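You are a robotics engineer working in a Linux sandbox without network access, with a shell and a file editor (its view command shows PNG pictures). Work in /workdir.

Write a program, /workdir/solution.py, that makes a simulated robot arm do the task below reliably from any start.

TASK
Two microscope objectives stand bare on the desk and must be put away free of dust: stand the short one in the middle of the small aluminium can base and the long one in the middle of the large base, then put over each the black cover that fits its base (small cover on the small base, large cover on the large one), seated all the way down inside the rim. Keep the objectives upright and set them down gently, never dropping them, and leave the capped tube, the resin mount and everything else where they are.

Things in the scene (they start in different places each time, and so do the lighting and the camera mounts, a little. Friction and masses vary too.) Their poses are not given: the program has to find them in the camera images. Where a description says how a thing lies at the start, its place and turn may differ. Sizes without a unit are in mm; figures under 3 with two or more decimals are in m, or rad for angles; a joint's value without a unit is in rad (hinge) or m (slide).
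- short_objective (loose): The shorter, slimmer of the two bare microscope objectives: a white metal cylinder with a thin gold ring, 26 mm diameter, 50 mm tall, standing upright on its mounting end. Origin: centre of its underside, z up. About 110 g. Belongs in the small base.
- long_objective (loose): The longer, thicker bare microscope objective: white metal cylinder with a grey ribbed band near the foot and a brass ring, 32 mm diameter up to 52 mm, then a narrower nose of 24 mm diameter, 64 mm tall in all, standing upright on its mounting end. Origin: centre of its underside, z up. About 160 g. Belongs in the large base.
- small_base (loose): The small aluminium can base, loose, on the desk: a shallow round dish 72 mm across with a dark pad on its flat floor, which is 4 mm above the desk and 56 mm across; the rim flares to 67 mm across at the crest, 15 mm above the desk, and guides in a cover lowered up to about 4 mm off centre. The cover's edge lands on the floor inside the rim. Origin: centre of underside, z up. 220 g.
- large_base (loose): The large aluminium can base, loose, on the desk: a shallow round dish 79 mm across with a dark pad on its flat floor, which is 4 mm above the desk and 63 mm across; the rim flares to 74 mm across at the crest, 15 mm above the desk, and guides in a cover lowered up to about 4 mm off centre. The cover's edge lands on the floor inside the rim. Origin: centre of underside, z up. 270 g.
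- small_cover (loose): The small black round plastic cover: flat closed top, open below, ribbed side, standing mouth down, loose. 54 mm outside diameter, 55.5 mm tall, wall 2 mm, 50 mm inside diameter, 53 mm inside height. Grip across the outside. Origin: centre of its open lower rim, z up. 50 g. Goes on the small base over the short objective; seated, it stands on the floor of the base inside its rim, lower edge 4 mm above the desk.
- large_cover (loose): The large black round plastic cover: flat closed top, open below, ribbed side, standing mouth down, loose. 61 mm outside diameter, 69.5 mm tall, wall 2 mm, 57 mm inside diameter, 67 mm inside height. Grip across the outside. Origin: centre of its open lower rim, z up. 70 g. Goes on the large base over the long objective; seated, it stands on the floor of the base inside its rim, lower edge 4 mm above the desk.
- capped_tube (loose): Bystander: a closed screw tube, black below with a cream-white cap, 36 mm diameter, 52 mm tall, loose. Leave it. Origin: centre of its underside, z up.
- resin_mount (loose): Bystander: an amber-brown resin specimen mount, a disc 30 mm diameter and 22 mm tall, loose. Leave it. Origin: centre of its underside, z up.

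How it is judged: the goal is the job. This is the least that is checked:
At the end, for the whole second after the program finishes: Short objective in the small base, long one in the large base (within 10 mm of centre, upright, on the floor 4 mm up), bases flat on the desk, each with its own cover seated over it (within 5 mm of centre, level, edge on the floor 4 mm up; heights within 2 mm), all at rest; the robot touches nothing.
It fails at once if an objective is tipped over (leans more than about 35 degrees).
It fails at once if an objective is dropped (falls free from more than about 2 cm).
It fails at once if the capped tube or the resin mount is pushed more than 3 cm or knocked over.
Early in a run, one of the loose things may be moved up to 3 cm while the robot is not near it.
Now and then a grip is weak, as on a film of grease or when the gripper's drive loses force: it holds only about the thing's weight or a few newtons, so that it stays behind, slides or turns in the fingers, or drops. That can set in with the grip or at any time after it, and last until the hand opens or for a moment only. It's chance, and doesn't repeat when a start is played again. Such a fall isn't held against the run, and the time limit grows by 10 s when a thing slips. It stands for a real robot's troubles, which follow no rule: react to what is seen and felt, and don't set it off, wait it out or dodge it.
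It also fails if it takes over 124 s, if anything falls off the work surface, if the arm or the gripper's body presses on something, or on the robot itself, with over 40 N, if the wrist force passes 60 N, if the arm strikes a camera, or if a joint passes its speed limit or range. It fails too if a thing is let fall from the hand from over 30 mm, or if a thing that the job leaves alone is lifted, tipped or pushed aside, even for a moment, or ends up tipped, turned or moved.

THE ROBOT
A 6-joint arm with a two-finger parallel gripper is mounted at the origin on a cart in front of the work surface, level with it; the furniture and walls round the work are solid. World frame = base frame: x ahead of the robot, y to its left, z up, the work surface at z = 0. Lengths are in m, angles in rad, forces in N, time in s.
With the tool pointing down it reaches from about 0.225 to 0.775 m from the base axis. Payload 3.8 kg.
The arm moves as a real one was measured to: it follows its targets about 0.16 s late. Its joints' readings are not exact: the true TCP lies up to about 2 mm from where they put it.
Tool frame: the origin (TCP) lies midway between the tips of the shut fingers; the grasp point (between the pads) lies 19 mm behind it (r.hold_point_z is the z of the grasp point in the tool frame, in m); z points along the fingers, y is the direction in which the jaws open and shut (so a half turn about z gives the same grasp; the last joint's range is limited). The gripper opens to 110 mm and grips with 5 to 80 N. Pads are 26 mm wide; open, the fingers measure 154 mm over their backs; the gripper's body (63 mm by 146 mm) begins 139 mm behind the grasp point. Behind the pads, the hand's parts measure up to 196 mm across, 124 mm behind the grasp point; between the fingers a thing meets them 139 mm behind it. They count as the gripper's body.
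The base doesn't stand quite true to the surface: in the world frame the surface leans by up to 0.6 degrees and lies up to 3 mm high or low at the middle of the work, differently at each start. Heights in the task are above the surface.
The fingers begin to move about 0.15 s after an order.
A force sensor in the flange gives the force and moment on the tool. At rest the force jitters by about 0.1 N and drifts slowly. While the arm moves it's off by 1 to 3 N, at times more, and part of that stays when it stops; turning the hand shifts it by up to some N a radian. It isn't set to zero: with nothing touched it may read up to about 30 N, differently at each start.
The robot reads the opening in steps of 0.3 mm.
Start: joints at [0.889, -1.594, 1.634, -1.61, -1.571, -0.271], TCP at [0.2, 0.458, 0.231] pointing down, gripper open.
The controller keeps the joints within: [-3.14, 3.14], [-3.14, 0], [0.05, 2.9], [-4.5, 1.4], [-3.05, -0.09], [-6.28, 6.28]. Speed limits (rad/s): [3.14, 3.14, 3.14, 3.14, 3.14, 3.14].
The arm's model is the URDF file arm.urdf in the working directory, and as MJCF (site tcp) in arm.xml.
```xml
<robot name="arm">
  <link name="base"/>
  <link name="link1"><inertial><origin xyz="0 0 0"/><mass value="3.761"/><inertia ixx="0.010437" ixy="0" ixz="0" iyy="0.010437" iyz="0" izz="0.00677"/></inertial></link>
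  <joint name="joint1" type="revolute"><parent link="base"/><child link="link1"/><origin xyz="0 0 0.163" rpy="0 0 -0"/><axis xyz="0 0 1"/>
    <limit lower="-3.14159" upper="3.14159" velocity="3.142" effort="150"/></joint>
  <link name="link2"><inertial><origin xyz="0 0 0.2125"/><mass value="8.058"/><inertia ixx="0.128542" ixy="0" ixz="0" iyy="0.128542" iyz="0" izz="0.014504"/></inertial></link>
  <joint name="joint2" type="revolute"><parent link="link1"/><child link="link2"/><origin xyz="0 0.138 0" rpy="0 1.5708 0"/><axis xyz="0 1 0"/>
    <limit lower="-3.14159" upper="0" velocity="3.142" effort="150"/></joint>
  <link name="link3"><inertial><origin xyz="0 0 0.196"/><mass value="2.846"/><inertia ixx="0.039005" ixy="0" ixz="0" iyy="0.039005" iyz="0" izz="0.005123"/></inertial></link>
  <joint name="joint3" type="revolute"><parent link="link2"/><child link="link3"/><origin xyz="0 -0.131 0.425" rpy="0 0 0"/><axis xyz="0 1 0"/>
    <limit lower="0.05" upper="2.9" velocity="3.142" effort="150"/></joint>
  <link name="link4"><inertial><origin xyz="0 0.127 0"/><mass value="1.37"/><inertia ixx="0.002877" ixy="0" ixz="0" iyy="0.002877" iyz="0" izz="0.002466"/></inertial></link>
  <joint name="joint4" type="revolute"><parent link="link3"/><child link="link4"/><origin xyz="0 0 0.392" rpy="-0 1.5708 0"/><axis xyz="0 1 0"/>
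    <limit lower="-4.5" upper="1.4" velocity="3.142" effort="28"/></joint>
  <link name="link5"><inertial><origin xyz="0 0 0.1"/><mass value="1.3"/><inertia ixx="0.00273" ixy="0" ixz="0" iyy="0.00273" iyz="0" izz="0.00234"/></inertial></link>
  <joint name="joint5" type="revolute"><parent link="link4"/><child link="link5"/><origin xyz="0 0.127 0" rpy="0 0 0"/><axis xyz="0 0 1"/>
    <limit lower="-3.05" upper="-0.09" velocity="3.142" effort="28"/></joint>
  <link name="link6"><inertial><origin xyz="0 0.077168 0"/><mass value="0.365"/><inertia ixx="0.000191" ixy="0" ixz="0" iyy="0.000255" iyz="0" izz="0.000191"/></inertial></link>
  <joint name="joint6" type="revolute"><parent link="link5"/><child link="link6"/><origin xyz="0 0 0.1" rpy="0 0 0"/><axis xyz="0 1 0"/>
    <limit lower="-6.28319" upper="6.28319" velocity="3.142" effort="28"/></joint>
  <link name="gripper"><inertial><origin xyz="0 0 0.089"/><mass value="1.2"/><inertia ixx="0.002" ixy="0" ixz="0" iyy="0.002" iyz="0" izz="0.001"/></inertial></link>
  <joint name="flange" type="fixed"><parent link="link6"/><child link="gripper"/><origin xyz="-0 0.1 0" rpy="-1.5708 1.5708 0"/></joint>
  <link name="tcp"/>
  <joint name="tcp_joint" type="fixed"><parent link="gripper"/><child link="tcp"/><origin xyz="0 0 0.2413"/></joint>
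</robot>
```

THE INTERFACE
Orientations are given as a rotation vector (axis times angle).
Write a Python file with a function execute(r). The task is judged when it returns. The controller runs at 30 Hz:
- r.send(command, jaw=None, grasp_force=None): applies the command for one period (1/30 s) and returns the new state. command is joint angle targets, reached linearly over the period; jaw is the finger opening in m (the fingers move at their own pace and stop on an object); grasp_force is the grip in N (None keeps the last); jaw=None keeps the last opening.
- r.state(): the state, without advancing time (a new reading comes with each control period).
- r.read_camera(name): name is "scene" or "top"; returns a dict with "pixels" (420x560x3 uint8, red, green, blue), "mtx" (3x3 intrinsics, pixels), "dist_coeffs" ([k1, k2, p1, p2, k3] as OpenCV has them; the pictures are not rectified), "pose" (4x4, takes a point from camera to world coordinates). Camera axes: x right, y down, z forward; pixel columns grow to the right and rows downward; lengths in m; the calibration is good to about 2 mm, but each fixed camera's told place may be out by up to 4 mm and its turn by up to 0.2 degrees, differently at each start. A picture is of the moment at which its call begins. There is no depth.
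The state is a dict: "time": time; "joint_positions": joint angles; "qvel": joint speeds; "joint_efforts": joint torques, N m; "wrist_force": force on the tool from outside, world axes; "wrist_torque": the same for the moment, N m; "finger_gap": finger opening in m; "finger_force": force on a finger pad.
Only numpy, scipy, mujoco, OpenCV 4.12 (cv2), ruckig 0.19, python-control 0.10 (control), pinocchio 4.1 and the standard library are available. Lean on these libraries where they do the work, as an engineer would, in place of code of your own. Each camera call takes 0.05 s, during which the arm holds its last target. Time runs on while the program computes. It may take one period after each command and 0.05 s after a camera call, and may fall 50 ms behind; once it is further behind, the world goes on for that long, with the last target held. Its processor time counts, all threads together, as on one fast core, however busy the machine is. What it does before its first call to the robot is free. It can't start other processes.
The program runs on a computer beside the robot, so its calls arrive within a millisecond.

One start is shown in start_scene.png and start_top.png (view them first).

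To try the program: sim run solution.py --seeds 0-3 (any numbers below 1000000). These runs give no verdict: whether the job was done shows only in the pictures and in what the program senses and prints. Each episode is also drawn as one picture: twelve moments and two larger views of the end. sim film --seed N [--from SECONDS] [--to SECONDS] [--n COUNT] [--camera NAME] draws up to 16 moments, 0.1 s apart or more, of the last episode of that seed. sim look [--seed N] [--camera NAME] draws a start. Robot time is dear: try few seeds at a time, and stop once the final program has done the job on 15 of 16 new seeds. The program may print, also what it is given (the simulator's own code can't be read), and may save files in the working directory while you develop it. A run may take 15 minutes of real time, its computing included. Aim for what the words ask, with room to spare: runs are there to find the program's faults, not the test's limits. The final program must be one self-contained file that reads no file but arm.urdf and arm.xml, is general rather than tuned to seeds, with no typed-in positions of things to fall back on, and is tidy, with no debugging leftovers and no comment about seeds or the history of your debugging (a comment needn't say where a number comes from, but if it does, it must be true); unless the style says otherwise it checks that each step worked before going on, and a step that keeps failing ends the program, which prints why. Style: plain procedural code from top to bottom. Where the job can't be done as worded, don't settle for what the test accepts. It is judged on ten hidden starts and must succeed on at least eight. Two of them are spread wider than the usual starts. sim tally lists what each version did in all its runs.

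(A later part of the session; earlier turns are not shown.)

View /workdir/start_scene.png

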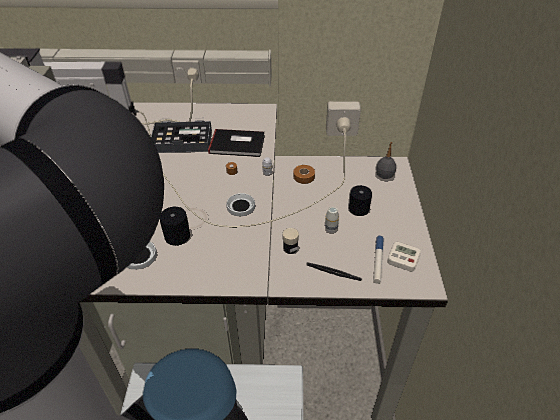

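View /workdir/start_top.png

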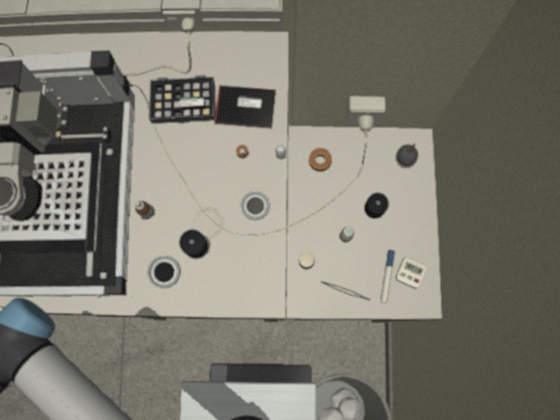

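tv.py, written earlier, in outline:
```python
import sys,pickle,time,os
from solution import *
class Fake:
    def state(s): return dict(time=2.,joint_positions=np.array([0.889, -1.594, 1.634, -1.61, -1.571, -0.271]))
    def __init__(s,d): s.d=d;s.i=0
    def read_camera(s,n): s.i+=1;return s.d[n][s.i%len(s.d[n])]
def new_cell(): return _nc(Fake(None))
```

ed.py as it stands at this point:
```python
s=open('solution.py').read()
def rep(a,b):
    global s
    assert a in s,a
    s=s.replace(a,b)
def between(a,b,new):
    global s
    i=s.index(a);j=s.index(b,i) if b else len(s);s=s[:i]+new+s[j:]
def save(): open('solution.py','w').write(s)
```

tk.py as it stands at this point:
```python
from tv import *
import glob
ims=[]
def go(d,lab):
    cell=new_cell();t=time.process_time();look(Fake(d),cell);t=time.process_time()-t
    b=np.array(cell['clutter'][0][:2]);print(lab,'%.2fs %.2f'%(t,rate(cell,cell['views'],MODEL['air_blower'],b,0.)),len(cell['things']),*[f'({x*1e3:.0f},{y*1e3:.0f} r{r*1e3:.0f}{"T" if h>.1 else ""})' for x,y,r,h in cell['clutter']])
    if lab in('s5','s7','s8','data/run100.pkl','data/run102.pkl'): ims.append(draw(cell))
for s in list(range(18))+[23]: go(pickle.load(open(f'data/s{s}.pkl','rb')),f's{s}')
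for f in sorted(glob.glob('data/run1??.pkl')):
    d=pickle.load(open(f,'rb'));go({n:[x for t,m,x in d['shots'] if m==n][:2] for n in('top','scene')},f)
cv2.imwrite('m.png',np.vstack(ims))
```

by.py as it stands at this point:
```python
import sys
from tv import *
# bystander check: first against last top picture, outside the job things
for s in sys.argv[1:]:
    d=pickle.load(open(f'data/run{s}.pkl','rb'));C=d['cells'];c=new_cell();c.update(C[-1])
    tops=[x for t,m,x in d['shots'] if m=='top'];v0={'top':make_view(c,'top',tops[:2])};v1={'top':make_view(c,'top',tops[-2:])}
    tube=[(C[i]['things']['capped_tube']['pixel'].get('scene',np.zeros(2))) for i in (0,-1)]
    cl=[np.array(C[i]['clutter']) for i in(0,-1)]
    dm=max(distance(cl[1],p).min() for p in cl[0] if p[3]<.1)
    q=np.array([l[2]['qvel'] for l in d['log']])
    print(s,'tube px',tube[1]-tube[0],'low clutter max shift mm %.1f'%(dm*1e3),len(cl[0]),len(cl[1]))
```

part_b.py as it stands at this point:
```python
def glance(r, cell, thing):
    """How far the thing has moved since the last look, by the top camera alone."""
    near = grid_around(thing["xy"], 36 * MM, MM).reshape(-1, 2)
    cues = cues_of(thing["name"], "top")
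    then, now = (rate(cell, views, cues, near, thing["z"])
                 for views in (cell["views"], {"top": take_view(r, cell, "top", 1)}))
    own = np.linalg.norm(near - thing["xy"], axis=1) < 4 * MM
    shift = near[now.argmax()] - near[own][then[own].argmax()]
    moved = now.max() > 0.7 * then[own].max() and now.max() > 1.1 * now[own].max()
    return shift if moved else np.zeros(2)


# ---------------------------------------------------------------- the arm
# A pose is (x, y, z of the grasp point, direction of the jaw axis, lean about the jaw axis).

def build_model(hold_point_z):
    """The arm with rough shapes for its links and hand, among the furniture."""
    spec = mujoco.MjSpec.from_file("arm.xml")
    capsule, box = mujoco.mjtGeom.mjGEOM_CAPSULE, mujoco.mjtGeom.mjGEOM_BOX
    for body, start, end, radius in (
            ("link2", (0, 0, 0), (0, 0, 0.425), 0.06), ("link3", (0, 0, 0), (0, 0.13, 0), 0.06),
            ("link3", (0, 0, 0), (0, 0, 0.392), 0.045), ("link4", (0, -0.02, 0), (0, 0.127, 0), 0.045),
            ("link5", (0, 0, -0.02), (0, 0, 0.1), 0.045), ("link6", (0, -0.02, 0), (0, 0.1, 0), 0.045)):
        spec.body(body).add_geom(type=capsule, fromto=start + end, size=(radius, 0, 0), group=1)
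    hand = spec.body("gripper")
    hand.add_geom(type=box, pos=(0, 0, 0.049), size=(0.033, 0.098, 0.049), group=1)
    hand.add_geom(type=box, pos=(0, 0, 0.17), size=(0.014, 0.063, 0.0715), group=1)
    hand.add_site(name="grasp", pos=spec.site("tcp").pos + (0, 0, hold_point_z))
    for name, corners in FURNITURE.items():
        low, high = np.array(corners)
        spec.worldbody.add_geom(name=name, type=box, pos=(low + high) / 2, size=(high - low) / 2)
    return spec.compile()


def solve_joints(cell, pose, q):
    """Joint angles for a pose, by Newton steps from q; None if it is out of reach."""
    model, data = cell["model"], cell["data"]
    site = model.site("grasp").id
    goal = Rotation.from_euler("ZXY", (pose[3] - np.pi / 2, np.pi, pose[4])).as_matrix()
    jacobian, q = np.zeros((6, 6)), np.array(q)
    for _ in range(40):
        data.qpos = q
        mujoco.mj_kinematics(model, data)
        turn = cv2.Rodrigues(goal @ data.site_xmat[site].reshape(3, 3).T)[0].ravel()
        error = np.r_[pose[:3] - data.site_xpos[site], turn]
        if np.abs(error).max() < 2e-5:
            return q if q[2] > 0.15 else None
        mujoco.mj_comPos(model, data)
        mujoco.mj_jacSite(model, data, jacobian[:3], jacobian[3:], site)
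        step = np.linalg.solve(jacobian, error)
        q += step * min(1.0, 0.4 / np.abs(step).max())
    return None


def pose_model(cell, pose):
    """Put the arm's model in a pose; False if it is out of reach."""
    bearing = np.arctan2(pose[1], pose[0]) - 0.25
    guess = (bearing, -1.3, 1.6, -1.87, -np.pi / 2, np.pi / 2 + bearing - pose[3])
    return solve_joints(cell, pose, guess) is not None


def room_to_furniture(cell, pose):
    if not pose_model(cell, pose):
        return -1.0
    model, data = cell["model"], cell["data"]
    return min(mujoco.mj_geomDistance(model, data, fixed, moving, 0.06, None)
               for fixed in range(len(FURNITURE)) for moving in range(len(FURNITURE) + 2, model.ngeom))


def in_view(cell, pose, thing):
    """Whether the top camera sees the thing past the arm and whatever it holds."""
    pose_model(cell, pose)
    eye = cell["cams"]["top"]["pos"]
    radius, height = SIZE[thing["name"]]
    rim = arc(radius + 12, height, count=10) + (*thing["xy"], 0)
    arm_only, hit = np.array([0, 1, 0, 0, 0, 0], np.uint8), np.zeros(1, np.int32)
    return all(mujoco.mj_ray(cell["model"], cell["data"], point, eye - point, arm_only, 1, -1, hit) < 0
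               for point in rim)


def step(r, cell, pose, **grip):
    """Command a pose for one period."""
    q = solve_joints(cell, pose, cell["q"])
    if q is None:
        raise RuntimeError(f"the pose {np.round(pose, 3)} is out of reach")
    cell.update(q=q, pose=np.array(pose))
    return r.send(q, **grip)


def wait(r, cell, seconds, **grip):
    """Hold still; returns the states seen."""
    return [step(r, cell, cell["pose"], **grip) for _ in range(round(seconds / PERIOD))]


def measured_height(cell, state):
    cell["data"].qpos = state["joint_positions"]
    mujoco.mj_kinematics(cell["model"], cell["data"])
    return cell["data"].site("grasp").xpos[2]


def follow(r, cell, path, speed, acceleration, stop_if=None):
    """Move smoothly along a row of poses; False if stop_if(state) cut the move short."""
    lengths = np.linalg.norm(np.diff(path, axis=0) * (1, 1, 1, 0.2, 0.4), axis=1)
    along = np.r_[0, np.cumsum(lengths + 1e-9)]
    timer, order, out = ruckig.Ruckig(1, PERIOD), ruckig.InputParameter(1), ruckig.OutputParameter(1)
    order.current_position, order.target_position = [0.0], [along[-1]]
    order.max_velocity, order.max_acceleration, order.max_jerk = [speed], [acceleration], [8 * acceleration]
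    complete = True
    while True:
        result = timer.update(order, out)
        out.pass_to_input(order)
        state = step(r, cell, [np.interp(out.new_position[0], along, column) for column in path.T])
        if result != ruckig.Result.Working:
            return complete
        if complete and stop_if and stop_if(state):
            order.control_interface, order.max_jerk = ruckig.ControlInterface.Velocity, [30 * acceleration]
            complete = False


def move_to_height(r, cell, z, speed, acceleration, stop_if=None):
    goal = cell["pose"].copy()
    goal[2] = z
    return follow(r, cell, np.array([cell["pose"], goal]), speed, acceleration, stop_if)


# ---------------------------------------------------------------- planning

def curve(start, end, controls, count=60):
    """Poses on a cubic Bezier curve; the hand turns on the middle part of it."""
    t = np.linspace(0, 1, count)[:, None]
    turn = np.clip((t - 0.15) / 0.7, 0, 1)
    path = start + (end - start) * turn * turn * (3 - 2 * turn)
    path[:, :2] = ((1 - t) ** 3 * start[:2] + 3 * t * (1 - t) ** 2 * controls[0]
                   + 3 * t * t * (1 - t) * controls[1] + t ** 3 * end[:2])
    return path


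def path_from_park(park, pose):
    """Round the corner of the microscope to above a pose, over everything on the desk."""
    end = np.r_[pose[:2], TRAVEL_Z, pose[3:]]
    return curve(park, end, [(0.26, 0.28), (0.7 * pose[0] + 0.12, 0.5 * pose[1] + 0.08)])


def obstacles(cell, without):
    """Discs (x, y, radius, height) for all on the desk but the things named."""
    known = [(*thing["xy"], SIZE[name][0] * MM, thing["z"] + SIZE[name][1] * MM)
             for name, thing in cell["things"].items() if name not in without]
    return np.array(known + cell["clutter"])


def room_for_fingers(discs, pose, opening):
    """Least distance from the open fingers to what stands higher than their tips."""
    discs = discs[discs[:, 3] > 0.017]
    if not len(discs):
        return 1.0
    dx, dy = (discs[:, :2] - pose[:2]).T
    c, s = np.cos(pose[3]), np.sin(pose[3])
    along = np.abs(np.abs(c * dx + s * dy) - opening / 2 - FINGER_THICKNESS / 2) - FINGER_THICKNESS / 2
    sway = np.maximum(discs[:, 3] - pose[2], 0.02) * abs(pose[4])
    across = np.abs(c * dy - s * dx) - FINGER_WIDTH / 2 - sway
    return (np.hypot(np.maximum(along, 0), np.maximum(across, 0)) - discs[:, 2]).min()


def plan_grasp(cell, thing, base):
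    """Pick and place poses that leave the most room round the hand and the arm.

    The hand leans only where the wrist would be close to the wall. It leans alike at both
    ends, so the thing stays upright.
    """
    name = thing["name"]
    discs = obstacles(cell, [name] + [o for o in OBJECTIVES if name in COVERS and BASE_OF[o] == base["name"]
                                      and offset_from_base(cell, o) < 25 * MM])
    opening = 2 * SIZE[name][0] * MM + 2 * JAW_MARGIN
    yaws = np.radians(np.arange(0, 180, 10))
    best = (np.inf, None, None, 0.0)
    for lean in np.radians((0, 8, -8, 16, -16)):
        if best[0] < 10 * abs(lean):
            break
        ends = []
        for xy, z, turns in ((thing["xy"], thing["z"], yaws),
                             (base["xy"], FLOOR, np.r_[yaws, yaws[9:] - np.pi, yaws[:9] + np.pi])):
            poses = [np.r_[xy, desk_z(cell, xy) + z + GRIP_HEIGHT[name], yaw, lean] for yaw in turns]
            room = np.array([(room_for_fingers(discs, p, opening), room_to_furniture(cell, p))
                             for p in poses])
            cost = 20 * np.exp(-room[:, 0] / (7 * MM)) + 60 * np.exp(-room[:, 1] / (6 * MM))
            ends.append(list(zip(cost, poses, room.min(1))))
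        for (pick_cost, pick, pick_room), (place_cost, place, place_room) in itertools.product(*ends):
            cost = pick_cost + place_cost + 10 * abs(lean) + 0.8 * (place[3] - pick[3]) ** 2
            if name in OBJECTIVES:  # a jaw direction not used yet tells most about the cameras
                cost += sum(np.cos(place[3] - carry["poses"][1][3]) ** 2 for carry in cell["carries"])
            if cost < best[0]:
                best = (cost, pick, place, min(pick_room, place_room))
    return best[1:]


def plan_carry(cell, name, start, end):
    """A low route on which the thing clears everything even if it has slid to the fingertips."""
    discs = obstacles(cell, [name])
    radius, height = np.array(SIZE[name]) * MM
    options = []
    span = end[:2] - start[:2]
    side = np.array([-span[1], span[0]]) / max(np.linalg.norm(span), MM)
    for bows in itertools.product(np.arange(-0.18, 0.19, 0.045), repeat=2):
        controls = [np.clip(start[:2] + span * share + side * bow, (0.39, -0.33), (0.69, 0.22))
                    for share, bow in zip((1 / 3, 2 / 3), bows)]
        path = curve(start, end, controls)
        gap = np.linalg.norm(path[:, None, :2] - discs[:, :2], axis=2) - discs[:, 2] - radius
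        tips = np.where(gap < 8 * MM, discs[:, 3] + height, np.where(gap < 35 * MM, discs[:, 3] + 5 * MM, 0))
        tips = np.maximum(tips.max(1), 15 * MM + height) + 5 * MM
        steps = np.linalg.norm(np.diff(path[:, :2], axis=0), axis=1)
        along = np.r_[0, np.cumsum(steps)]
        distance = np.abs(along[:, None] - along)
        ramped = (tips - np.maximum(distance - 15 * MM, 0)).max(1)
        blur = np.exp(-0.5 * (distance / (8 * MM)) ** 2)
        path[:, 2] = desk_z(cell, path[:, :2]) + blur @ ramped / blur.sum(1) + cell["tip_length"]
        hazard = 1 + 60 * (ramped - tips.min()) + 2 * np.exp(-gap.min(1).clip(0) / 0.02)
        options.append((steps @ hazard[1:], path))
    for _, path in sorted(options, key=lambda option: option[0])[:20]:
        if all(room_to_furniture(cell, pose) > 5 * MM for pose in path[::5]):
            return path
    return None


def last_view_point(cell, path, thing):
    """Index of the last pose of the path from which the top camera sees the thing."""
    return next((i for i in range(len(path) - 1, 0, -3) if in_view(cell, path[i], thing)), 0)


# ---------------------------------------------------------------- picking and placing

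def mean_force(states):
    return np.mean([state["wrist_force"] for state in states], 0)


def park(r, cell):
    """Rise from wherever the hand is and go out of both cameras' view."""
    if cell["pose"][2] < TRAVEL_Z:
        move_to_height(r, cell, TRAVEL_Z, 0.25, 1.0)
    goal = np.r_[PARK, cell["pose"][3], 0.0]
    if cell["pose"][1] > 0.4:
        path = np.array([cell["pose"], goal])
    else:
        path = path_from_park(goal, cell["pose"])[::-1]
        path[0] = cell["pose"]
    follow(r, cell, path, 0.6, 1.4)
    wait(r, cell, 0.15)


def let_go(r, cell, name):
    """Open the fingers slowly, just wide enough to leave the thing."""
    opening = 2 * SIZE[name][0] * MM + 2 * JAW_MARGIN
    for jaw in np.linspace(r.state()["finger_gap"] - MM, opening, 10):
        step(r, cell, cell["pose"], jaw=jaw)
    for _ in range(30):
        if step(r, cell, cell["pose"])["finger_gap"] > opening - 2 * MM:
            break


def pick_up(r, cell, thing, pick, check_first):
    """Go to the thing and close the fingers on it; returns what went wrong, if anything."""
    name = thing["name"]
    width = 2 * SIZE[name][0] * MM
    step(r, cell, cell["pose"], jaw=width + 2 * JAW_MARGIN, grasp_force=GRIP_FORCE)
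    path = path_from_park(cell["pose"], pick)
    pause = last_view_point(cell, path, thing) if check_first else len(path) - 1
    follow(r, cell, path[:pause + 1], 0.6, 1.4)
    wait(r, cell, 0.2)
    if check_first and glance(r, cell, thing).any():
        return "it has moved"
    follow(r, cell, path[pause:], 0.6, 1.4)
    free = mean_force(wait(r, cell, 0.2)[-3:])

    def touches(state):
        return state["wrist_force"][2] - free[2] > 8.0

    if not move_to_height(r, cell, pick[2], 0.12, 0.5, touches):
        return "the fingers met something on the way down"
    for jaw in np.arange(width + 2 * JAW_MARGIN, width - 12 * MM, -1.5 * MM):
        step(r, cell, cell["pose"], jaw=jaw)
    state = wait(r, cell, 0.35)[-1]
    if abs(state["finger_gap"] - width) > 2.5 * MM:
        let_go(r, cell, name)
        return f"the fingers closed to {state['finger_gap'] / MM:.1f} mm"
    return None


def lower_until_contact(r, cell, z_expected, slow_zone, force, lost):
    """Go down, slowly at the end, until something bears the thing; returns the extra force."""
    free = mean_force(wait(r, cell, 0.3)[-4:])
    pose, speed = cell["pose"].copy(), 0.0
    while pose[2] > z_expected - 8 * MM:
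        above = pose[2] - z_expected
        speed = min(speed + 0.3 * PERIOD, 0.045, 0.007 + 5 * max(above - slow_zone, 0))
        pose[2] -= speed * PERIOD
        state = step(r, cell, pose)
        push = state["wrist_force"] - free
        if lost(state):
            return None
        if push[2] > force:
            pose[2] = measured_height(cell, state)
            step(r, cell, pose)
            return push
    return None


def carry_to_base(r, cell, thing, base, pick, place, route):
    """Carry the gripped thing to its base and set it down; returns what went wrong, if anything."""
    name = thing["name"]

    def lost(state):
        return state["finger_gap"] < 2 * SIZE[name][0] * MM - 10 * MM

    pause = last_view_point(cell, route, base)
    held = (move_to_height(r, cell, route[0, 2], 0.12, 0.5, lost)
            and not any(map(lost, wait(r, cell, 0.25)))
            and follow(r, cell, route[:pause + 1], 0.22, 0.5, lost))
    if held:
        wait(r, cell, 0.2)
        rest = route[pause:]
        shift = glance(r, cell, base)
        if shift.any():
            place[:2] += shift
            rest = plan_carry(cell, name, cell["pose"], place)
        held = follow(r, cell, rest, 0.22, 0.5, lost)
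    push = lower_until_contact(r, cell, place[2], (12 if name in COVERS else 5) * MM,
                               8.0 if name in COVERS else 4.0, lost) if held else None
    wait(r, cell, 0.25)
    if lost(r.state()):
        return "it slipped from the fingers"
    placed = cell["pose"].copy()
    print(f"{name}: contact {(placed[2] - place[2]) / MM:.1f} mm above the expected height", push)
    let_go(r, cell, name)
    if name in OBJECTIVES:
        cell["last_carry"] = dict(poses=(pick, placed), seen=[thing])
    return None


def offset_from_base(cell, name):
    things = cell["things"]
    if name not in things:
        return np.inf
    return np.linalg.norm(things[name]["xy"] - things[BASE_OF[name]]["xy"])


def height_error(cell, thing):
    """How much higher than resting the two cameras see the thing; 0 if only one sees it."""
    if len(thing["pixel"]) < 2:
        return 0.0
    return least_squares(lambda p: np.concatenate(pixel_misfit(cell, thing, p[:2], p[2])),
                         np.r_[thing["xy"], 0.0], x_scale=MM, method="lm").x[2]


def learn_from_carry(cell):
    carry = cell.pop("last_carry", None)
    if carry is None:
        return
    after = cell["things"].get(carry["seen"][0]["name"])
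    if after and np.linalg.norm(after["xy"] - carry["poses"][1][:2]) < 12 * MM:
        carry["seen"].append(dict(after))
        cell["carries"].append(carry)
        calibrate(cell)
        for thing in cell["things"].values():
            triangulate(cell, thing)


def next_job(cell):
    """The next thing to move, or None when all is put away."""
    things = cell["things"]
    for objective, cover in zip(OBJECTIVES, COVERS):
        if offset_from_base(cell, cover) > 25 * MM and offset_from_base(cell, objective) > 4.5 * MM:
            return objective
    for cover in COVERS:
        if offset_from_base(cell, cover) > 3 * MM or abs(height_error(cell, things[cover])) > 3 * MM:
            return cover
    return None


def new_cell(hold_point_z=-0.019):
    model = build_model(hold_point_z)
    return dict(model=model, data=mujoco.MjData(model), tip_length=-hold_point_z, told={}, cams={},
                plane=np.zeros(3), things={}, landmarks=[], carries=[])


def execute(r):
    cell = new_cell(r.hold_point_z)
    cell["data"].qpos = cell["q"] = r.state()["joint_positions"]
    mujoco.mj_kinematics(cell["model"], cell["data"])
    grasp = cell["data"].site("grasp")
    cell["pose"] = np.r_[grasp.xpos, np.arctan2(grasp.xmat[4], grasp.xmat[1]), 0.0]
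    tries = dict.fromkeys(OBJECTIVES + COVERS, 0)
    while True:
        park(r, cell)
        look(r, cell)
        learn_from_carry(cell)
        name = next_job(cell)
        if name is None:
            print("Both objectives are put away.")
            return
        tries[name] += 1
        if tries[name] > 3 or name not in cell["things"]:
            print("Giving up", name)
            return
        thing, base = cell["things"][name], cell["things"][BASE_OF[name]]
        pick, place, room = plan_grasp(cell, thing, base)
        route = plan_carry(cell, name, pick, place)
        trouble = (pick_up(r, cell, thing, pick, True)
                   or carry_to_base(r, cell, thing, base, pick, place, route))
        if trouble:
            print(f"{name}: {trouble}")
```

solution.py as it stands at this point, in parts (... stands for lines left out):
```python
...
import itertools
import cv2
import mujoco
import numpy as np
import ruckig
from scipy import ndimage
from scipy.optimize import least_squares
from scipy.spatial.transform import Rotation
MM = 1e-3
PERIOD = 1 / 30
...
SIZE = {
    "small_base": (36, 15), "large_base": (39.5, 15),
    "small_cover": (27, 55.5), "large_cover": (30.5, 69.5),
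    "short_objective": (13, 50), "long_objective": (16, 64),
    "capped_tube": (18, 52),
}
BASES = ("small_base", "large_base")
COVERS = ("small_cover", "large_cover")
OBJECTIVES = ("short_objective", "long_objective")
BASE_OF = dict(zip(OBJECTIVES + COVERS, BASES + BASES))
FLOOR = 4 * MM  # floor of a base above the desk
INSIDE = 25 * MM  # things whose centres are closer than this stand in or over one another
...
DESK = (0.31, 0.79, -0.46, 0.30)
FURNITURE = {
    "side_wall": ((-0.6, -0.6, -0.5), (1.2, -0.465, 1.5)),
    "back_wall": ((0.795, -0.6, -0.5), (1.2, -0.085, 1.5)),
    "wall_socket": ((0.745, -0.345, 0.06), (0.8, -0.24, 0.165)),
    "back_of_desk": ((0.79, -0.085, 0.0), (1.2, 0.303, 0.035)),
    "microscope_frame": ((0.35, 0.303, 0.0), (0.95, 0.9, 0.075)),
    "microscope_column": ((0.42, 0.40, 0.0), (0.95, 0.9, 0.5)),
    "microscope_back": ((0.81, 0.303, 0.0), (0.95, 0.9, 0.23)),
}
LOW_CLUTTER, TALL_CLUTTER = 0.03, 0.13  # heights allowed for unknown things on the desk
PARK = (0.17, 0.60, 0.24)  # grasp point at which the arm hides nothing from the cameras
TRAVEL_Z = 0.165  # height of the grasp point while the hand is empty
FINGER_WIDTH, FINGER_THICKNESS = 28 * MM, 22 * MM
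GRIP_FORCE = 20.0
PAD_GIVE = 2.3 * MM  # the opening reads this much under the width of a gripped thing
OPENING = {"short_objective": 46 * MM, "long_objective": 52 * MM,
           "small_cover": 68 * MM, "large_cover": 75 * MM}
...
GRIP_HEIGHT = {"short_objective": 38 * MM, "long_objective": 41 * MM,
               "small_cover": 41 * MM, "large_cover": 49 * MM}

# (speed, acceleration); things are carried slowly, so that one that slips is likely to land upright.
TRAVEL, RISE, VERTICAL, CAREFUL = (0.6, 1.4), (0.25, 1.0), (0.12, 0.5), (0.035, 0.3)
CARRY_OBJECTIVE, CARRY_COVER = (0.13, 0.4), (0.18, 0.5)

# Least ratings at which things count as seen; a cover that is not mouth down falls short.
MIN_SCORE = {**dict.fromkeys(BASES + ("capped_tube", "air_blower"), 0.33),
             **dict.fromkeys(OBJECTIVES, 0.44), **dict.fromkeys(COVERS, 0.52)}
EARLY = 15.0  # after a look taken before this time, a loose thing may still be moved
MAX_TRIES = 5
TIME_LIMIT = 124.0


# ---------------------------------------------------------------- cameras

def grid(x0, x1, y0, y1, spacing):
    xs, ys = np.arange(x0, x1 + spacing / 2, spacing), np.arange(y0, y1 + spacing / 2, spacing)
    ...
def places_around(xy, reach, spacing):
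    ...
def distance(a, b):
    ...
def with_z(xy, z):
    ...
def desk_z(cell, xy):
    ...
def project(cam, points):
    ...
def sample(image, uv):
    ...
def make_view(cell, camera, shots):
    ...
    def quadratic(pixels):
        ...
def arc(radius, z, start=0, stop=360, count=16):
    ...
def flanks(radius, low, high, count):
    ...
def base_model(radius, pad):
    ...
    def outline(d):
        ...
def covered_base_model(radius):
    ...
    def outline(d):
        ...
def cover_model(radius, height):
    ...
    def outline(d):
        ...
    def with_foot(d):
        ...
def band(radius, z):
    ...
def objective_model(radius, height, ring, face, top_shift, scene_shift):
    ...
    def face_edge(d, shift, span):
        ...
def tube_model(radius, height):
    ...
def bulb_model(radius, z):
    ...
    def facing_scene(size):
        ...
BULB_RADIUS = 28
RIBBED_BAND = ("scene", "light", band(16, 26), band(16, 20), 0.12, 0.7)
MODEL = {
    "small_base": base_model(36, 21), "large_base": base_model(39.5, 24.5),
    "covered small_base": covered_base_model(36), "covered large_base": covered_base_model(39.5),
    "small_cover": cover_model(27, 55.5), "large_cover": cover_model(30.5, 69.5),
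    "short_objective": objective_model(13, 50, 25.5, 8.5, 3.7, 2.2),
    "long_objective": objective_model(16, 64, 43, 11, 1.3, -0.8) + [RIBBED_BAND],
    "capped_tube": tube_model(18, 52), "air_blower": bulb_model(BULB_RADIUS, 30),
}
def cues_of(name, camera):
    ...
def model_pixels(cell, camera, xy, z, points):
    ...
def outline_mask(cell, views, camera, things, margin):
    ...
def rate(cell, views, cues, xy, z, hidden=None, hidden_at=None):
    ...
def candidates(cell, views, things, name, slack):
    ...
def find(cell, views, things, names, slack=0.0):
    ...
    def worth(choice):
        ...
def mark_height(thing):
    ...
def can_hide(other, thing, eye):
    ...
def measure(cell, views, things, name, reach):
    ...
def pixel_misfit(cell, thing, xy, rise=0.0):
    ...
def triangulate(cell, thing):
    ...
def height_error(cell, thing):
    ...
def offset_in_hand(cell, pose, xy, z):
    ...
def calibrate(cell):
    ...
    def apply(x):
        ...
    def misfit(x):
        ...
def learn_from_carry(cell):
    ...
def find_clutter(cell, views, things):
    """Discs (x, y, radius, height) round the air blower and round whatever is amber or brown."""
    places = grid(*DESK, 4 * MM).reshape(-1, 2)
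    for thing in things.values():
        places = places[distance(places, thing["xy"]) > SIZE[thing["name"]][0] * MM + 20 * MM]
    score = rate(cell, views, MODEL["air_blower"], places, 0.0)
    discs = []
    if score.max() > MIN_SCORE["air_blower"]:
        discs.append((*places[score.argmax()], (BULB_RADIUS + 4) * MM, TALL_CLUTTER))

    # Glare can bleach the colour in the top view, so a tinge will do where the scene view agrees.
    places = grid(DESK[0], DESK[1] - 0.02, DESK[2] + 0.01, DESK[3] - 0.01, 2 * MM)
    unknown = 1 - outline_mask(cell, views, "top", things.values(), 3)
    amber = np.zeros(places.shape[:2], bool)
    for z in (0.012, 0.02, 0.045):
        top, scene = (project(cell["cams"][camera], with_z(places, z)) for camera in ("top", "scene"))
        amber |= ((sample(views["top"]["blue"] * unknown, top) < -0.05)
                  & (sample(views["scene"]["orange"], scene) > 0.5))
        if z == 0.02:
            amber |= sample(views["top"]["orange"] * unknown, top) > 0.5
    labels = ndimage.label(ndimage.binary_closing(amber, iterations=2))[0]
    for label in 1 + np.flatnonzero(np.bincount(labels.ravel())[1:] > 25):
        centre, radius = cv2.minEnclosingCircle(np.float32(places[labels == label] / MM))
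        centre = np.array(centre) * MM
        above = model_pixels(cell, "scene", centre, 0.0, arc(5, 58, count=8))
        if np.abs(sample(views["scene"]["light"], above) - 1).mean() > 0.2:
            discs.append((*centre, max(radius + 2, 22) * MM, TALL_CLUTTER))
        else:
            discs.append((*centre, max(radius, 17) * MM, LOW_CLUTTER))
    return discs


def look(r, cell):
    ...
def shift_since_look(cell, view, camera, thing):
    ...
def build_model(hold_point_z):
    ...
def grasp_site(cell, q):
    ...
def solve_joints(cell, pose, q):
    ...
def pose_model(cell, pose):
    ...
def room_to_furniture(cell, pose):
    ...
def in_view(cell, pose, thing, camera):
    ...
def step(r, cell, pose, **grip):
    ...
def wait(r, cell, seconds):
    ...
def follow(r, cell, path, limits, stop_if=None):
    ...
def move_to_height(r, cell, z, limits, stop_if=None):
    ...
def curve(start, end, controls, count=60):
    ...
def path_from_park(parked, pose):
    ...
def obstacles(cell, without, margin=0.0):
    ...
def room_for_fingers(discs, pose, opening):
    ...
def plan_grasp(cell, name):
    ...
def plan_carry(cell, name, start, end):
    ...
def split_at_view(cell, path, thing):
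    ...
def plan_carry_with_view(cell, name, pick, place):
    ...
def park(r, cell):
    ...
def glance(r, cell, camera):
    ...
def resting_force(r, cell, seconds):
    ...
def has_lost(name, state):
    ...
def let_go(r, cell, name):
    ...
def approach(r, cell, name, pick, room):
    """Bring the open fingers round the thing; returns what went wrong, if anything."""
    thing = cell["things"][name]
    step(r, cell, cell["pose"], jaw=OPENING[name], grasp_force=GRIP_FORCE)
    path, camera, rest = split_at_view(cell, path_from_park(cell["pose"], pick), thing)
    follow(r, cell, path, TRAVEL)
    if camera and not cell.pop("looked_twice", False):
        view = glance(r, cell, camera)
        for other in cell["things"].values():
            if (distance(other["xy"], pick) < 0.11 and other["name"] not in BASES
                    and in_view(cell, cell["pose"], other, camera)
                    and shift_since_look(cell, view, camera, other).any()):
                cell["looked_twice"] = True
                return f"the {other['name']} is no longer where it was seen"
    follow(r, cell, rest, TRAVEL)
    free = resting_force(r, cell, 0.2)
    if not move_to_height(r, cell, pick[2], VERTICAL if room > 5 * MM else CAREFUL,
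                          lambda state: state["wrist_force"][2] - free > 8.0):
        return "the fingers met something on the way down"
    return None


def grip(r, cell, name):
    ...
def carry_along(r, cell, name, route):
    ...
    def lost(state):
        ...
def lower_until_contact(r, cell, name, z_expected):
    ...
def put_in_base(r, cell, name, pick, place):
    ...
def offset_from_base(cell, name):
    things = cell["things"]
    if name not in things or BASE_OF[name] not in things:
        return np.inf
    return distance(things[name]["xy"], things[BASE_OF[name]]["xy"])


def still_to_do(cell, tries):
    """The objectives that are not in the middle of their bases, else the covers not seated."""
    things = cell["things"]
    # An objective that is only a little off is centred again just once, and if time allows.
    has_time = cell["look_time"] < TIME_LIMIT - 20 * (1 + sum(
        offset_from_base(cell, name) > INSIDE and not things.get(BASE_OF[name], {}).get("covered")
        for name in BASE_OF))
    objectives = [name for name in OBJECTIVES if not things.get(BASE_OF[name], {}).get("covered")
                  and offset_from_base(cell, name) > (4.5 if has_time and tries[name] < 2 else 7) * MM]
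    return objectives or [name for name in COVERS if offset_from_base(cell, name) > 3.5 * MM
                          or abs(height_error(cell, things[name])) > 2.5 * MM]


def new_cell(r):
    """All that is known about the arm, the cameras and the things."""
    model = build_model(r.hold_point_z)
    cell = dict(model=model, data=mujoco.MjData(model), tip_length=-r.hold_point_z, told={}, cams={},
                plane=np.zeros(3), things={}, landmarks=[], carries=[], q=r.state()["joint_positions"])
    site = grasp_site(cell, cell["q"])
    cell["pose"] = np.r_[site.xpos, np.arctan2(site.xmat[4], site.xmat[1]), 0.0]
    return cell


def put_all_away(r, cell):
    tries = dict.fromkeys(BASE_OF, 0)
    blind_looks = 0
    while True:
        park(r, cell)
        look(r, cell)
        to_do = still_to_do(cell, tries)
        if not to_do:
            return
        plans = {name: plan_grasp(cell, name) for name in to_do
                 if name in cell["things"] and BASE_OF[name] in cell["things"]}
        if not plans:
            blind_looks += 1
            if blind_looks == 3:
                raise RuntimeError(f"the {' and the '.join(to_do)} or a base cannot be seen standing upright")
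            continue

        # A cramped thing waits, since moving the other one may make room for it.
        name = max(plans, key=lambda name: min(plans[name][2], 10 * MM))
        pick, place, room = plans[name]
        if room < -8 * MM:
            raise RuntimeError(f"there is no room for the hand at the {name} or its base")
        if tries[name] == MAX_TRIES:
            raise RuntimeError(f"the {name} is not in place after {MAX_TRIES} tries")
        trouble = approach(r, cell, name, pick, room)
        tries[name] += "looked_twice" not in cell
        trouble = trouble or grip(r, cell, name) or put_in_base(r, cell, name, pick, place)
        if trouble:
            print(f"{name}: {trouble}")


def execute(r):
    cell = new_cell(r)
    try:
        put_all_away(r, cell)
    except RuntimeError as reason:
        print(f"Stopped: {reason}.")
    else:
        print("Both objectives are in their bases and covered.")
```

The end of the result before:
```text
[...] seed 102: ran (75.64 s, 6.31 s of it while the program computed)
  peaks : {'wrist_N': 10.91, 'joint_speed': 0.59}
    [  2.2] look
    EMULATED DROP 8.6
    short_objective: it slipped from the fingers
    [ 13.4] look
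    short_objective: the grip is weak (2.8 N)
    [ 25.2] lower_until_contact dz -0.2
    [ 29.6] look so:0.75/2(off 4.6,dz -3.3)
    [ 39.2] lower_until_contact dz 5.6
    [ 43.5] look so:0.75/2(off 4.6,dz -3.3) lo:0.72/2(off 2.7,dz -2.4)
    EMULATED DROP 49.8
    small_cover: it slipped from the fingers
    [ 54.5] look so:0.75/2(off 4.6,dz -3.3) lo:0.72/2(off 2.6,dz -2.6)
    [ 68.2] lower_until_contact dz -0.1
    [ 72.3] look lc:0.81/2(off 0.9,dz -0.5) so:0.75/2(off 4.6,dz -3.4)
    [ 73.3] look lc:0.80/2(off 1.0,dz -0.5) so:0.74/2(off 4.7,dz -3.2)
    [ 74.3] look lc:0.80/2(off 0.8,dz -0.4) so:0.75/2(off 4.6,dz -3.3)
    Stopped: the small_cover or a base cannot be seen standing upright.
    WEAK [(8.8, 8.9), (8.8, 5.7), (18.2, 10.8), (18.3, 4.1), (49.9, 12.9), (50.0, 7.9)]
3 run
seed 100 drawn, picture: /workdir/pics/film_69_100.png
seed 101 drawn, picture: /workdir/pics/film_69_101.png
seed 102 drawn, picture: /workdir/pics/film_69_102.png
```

```bash
cd /workdir; cat > tr.py <<'E'
from tv import *
import matplotlib;matplotlib.use('Agg');import matplotlib.pyplot as P
f,A=P.subplots(4,4,figsize=(20,14))
for k,s in enumerate((100,101,102,103,104,105,106,107)):
    d=pickle.load(open(f'data/run{s}.pkl','rb'));cell=new_cell();look(Fake({n:[x for t,m,x in d['shots'] if m==n][:2] for n in('top','scene')}),cell);cell["pose"]=np.r_[PARK,2.7,0]
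    a,b=A[k//2,k%2*2:k%2*2+2]
    for x,y,r,h in obstacles(cell,[]): a.add_patch(P.Circle((-y,x),r,color=str(max(0,.9-h*7))))
    for n in OBJECTIVES+COVERS:
        th,B=cell['things'][n],cell['things'][BASE_OF[n]];pick,place,room=plan_grasp(cell,n);u,cam,c=plan_carry_with_view(cell,n,pick,place);R=np.r_[u,c]
        a.plot(-R[:,1],R[:,0]);b.plot(np.r_[0,np.cumsum(distance(R[1:],R[:-1]))],(R[:,2]-desk_z(cell,R)-.0189)*1e3-SIZE[n][1]);b.set_ylim(0,140);b.set_title(s)
        th['xy']=B['xy'].copy();th['z']=FLOOR;cell['look_time']=20
    a.set_aspect(1);a.set_xlim(-.3,.46);a.set_ylim(.3,.8)
P.tight_layout();P.savefig('m.png',dpi=80)
E
python3 tr.py
```

View /workdir/m.png

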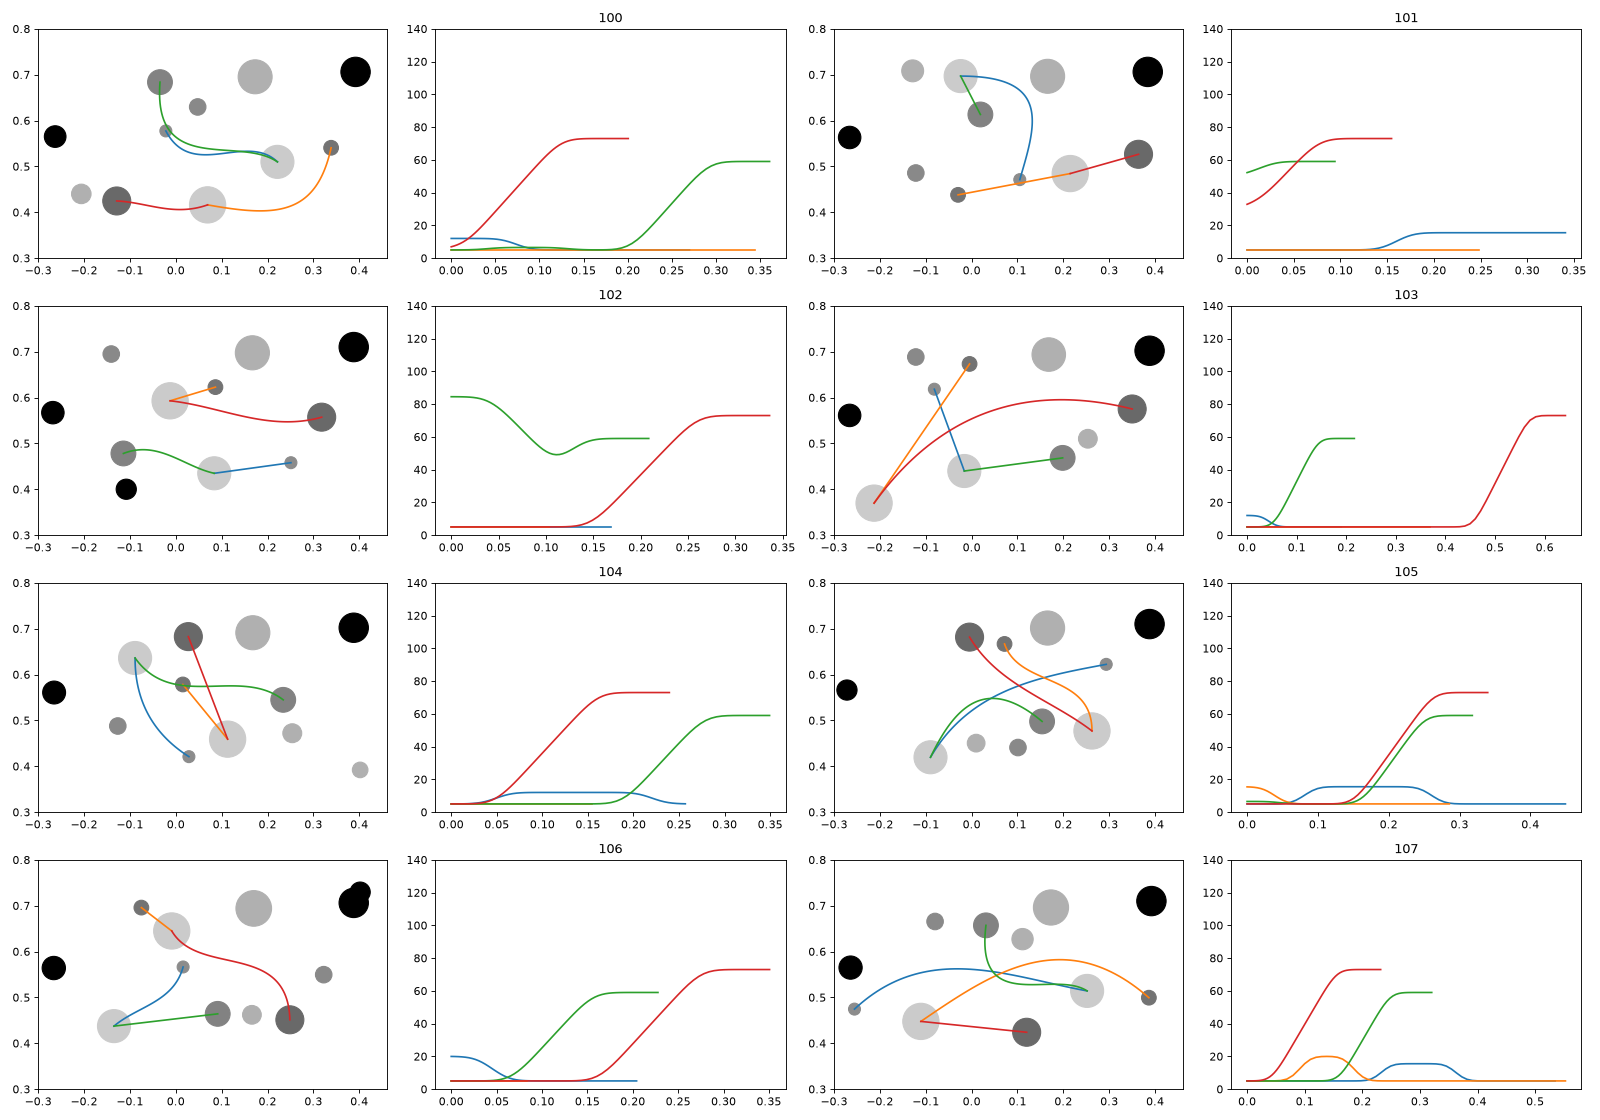

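```bash
cd /workdir; python3 - <<'E'
from ed import *
rep('''        above = model_pixels(cell, "scene", centre, 0.0, arc(5, 58, count=8))
        if np.abs(sample(views["scene"]["light"], above) - 1).mean() > 0.2:
''','''        high_up = model_pixels(cell, "scene", centre, 0.0, flanks(4, 40, 60, 9))
        if (np.abs(sample(views["scene"]["light"], high_up[-4:]) - 1).mean() > 0.2
                and sample(views["scene"]["orange"], high_up).mean() > 0.1):
''')
rep('dict.fromkeys(COVERS, 0.52)','dict.fromkeys(COVERS, 0.5)')
between('def still_to_do','def new_cell','''def is_covered(cell, name):
    return cell["things"].get(BASE_OF[name], {}).get("covered", False)


def still_to_do(cell, placings):
    """The objectives that are not in the middle of their bases, else the covers not seated.

    A thing that is only a little off is put right just once, and only if time allows.
    """
    unmoved = sum(offset_from_base(cell, name) > INSIDE and not is_covered(cell, name) for name in BASE_OF)
    has_time = cell["look_time"] + (unmoved + 1) * STEP_TIME < TIME_LIMIT
    tolerance = {name: MM * (1.0 if has_time and placings[name] < 2 else 1.4) for name in BASE_OF}
    objectives = [name for name in OBJECTIVES if not is_covered(cell, name)
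                  and offset_from_base(cell, name) > 4.5 * tolerance[name]]
    return objectives or [name for name in COVERS if offset_from_base(cell, name) > 3.3 * tolerance[name]
                          or abs(height_error(cell, cell["things"][name])) > 2.3 * tolerance[name]]


''')
rep('TIME_LIMIT = 124.0','TIME_LIMIT, STEP_TIME = 124.0, 21.0  # for the whole job, and allowed for moving one thing')
rep('''    tries = dict.fromkeys(BASE_OF, 0)
''','''    """Look, move one thing, and so on, until a look shows that nothing is left to do."""
    tries, placings = dict.fromkeys(BASE_OF, 0), dict.fromkeys(BASE_OF, 0)
''')
rep('still_to_do(cell, tries)','still_to_do(cell, placings)')
between('        trouble = approach(','def execute','''        tries[name] += 1
        trouble = (approach(r, cell, name, pick, room) or grip(r, cell, name)
                   or put_in_base(r, cell, name, pick, place))
        if trouble:
            print(f"{name}: {trouble}")
        else:
            placings[name] += 1


''')
rep('MAX_TRIES = 5','MAX_TRIES = 6')
rep('''    if camera and not cell.pop("looked_twice", False):
''','''    if camera and not cell.pop("looked_twice", False):  # a second full look outranks a glance
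''')
save()
E
python3 tk.py | awk '{print $1,$5,$6,$7,$8,$9,$10,$11,$12,$13,$14}' | paste - -
cat > stress.py <<'E'
from tv import *
import solution as S
rng=np.random.default_rng(0)
cell0=new_cell();look(Fake(pickle.load(open('data/s1.pkl','rb'))),cell0)
class K:
    def __init__(s,q): s.Q=[q];s.P=[]
    def send(s,q,**k): s.Q.append(q);s.P.append(cell['pose']);return {}
bad=0;V=[];R=[];TT=[]
for it in range(150):
    cell=dict(cell0);cell['clutter']=[c for c in cell0['clutter'] if c[0]>.68 or c[1]>.25];T={}
    for n in SIZE:
        while True:
            xy=np.array([rng.uniform(.34,.76),rng.uniform(-.45,.29)]);r_=SIZE[n][0]*MM
            if rng.random()<.5: xy[rng.integers(2):][0]+=0
            if -.46+r_+.01<xy[1]<.3-r_-.01 and xy[0]<.78-r_ and np.hypot(*xy)<.775 and not(xy[1]<-.3 and xy[0]<.48) and all(distance(xy,np.array(c))>r_+c[2]+.02 for c in cell['clutter']) and all(distance(xy,t['xy'])>r_+SIZE[k][0]*MM+.025 for k,t in T.items()):break
        T[n]=dict(name=n,xy=xy,z=0.,pixel=dict(top=0,scene=0))
    cell['things']=T;cell['q']=np.array([0.889,-1.594,1.634,-1.61,-1.571,-0.271]);cell['pose']=np.r_[.2,.458,.25,2.73,0];k=K(cell['q']);cell['look_time']=2
    try:
        park(k,cell);k.Q=k.Q[1:]
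        for n in OBJECTIVES+COVERS:
            pick,place,room=plan_grasp(cell,n);k.P=[]
            follow(k,cell,path_from_park(cell['pose'],pick),TRAVEL);move_to_height(k,cell,pick[2],VERTICAL)
            a,cam,b=plan_carry_with_view(cell,n,pick,place)
            for p in(a,b): move_to_height(k,cell,p[0,2],VERTICAL);follow(k,cell,p,CARRY_COVER if n in COVERS else CARRY_OBJECTIVE)
            move_to_height(k,cell,place[2],VERTICAL);park(k,cell)
            rm=[room_to_furniture(cell,p) for p in k.P[::3]];R.append((room,min(rm)))
            if min(rm)<.004 or room<.002 or cam is None: print(it,n,pick,place,'room %.0f path %.0f at'%(room*1e3,min(rm)*1e3),k.P[::3][int(np.argmin(rm))],cam)
            T[n]['xy']=T[BASE_OF[n]]['xy'].copy();T[n]['z']=FLOOR;cell['look_time']=20
    except RuntimeError as e: print(it,e)
    Q=np.array(k.Q);V.append(np.r_[np.abs(np.diff(Q,axis=0)).max(0)*30,Q.min(0),Q.max(0)]);TT.append(len(Q)/30)
V=np.array(V);print('speed',V[:,:6].max(0),'min',V[:,6:12].min(0),'max',V[:,12:].max(0),'t',np.percentile(TT,[0,50,100]))
E
python3 stress.py
```

```text
s0 (706,-392 r32T) (394,-405 r17) (420,-73 r19) (560,268 r22T) (697,-170 r37)	s1 (706,-384 r32T) (563,268 r24T) (630,-401 r24) (694,-165 r37)  
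s2 (706,-388 r32T) (567,267 r24T) (593,-259 r22) (698,-166 r37)  	s3 (706,-388 r32T) (562,266 r25T) (658,83 r23) (696,-169 r37)  
s4 (702,-388 r32T) (561,269 r26T) (644,-84 r22) (693,-168 r37)  	s5 (706,-388 r32T) (566,265 r27T) (580,3 r21) (695,-169 r37)  
s6 (710,-388 r32T) (567,268 r25T) (638,70 r23) (700,-168 r37)  	s7 (706,-388 r32T) (460,-279 r21) (564,270 r25T) (698,-167 r37)  
s8 (706,-388 r32T) (564,266 r26T) (623,-127 r22) (697,-166 r39)  	s9 (706,-388 r32T) (556,-310 r23) (567,268 r25T) (697,-166 r38)  
s10 (706,-388 r32T) (567,269 r24T) (653,95 r23) (698,-167 r37)  	s11 (698,-388 r32T) (510,-271 r21) (557,264 r24T) (688,-169 r38)  
s12 (706,-388 r32T) (564,268 r22T) (623,-49 r22) (698,-169 r37)  	s13 (706,-388 r32T) (567,266 r24T) (698,-168 r36) (700,126 r24)  
s14 (706,-384 r32T) (425,47 r20) (562,270 r24T) (696,-163 r38)  	s15 (706,-388 r32T) (564,267 r27T) (616,94 r23) (693,-167 r38)  
s16 (706,-388 r32T) (437,-5 r20) (565,266 r25T) (697,-168 r38)  	s17 (706,-388 r32T) (393,-400 r17) (563,270 r23T) (572,37 r20) (694,-167 r37)
s23 (706,-392 r32T) (567,265 r25T) (575,-14 r21) (698,-171 r38)  	data/run100.pkl (706,-392 r32T) (440,206 r21) (565,263 r24T) (695,-173 r37)  
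data/run101.pkl (706,-384 r32T) (563,266 r24T) (696,-166 r37) (708,129 r24)  	data/run102.pkl (710,-388 r32T) (400,108 r20) (567,268 r24T) (698,-167 r37)  
data/run103.pkl (702,-388 r32T) (510,-253 r20) (561,266 r24T) (694,-168 r37)  	data/run104.pkl (702,-388 r32T) (392,-402 r17) (472,-254 r21) (561,265 r25T) (691,-168 r37)
data/run105.pkl (710,-388 r32T) (450,-10 r19) (566,272 r17) (701,-166 r37)  	data/run106.pkl (706,-388 r32T) (462,-166 r20) (564,266 r25T) (694,-170 r39) (730,-402 r22T)
data/run107.pkl (710,-392 r32T) (565,264 r25T) (627,-111 r23) (696,-173 r38)  	
5 long_objective [ 0.55  0.13  0.04  3.49 -0.  ] [ 0.66  0.23  0.05  3.49 -0.  ] room 41 path 3 at [0.33 0.35 0.23 3.49 0.  ] scene
5 large_cover [ 0.55 -0.33  0.05  3.67 -0.  ] [ 0.66  0.23  0.05  3.67 -0.  ] room 37 path 1 at [0.33 0.35 0.23 3.67 0.  ] scene
12 long_objective [0.67 0.16 0.04 0.17 0.  ] [0.56 0.17 0.05 0.17 0.  ] room 60 path 4 at [0.34 0.32 0.22 0.7  0.  ] scene
17 long_objective [ 0.72  0.25  0.04 -0.52 -0.  ] [ 0.7   0.03  0.05 -0.7  -0.  ] room 12 path -7 at [0.36 0.34 0.22 0.53 0.  ] scene
53 short_objective [ 0.5   0.28  0.04  3.14 -0.28] [ 0.53 -0.39  0.04  5.59 -0.28] room -9 path 8 at [ 0.5   0.28  0.04  3.14 -0.28] scene
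54 short_objective [ 0.59 -0.15  0.04  1.57  0.  ] [0.63 0.22 0.04 0.87 0.  ] room 28 path 1 at [0.35 0.32 0.22 0.87 0.  ] scene
59 long_objective [ 0.47 -0.16  0.04  1.57  0.  ] [0.74 0.19 0.05 1.57 0.  ] room 36 path 3 at [0.41 0.29 0.21 1.57 0.  ] scene
59 large_cover [ 0.52 -0.32  0.05  1.57  0.  ] [0.74 0.19 0.05 1.57 0.  ] room 39 path 3 at [0.41 0.29 0.21 1.57 0.  ] scene
65 small_cover [ 0.63  0.24  0.04  0.7  -0.14] [ 0.5  -0.4   0.05  0.17 -0.14] room 17 path -1 at [ 0.35  0.33  0.22  0.82 -0.04] scene
71 small_cover [ 0.43 -0.14  0.04  1.05  0.  ] [0.69 0.17 0.05 1.22 0.  ] room 54 path 3 at [0.37 0.31 0.22 1.22 0.  ] scene
83 large_cover [0.73 0.18 0.05 1.75 0.  ] [ 0.64 -0.25  0.05  2.09  0.  ] room 36 path -7 at [0.38 0.31 0.22 1.14 0.  ] scene
91 large_cover [ 0.62 -0.38  0.05  3.84  0.14] [0.6  0.09 0.05 4.19 0.14] room -0 path 16 at [ 0.62 -0.38  0.15  3.84  0.14] top
99 long_objective [ 0.56 -0.33  0.04  1.05  0.  ] [0.73 0.16 0.05 1.4  0.  ] room 36 path 4 at [0.38 0.31 0.22 1.4  0.  ] scene
101 large_cover [0.68 0.19 0.05 0.7  0.  ] [ 0.48 -0.07  0.05  0.7   0.  ] room 60 path -0 at [0.35 0.33 0.22 0.96 0.  ] scene
111 large_cover [0.37 0.23 0.05 2.97 0.  ] [0.47 0.24 0.05 2.79 0.  ] room 18 path -2 at [0.45 0.32 0.1  2.79 0.  ] scene
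115 small_cover [0.62 0.01 0.04 0.87 0.  ] [0.69 0.17 0.05 0.87 0.  ] room 59 path -1 at [0.36 0.32 0.22 0.87 0.  ] scene
120 short_objective [ 0.41 -0.24  0.04  0.87  0.  ] [0.68 0.2  0.04 0.87 0.  ] room 50 path -5 at [0.36 0.32 0.22 0.87 0.  ] scene
129 large_cover [ 0.68  0.21  0.05  3.84 -0.  ] [ 0.41  0.17  0.05  3.84 -0.  ] room 47 path -0 at [0.35 0.33 0.22 3.71 0.  ] scene
speed [1.97 1.23 1.6  1.21 0.7  2.18] min [-1.01 -2.08  0.89 -2.52 -1.85 -4.72] max [ 1.08 -0.83  2.43 -1.57 -1.29  3.87] t [39.17 44.   53.43]
```

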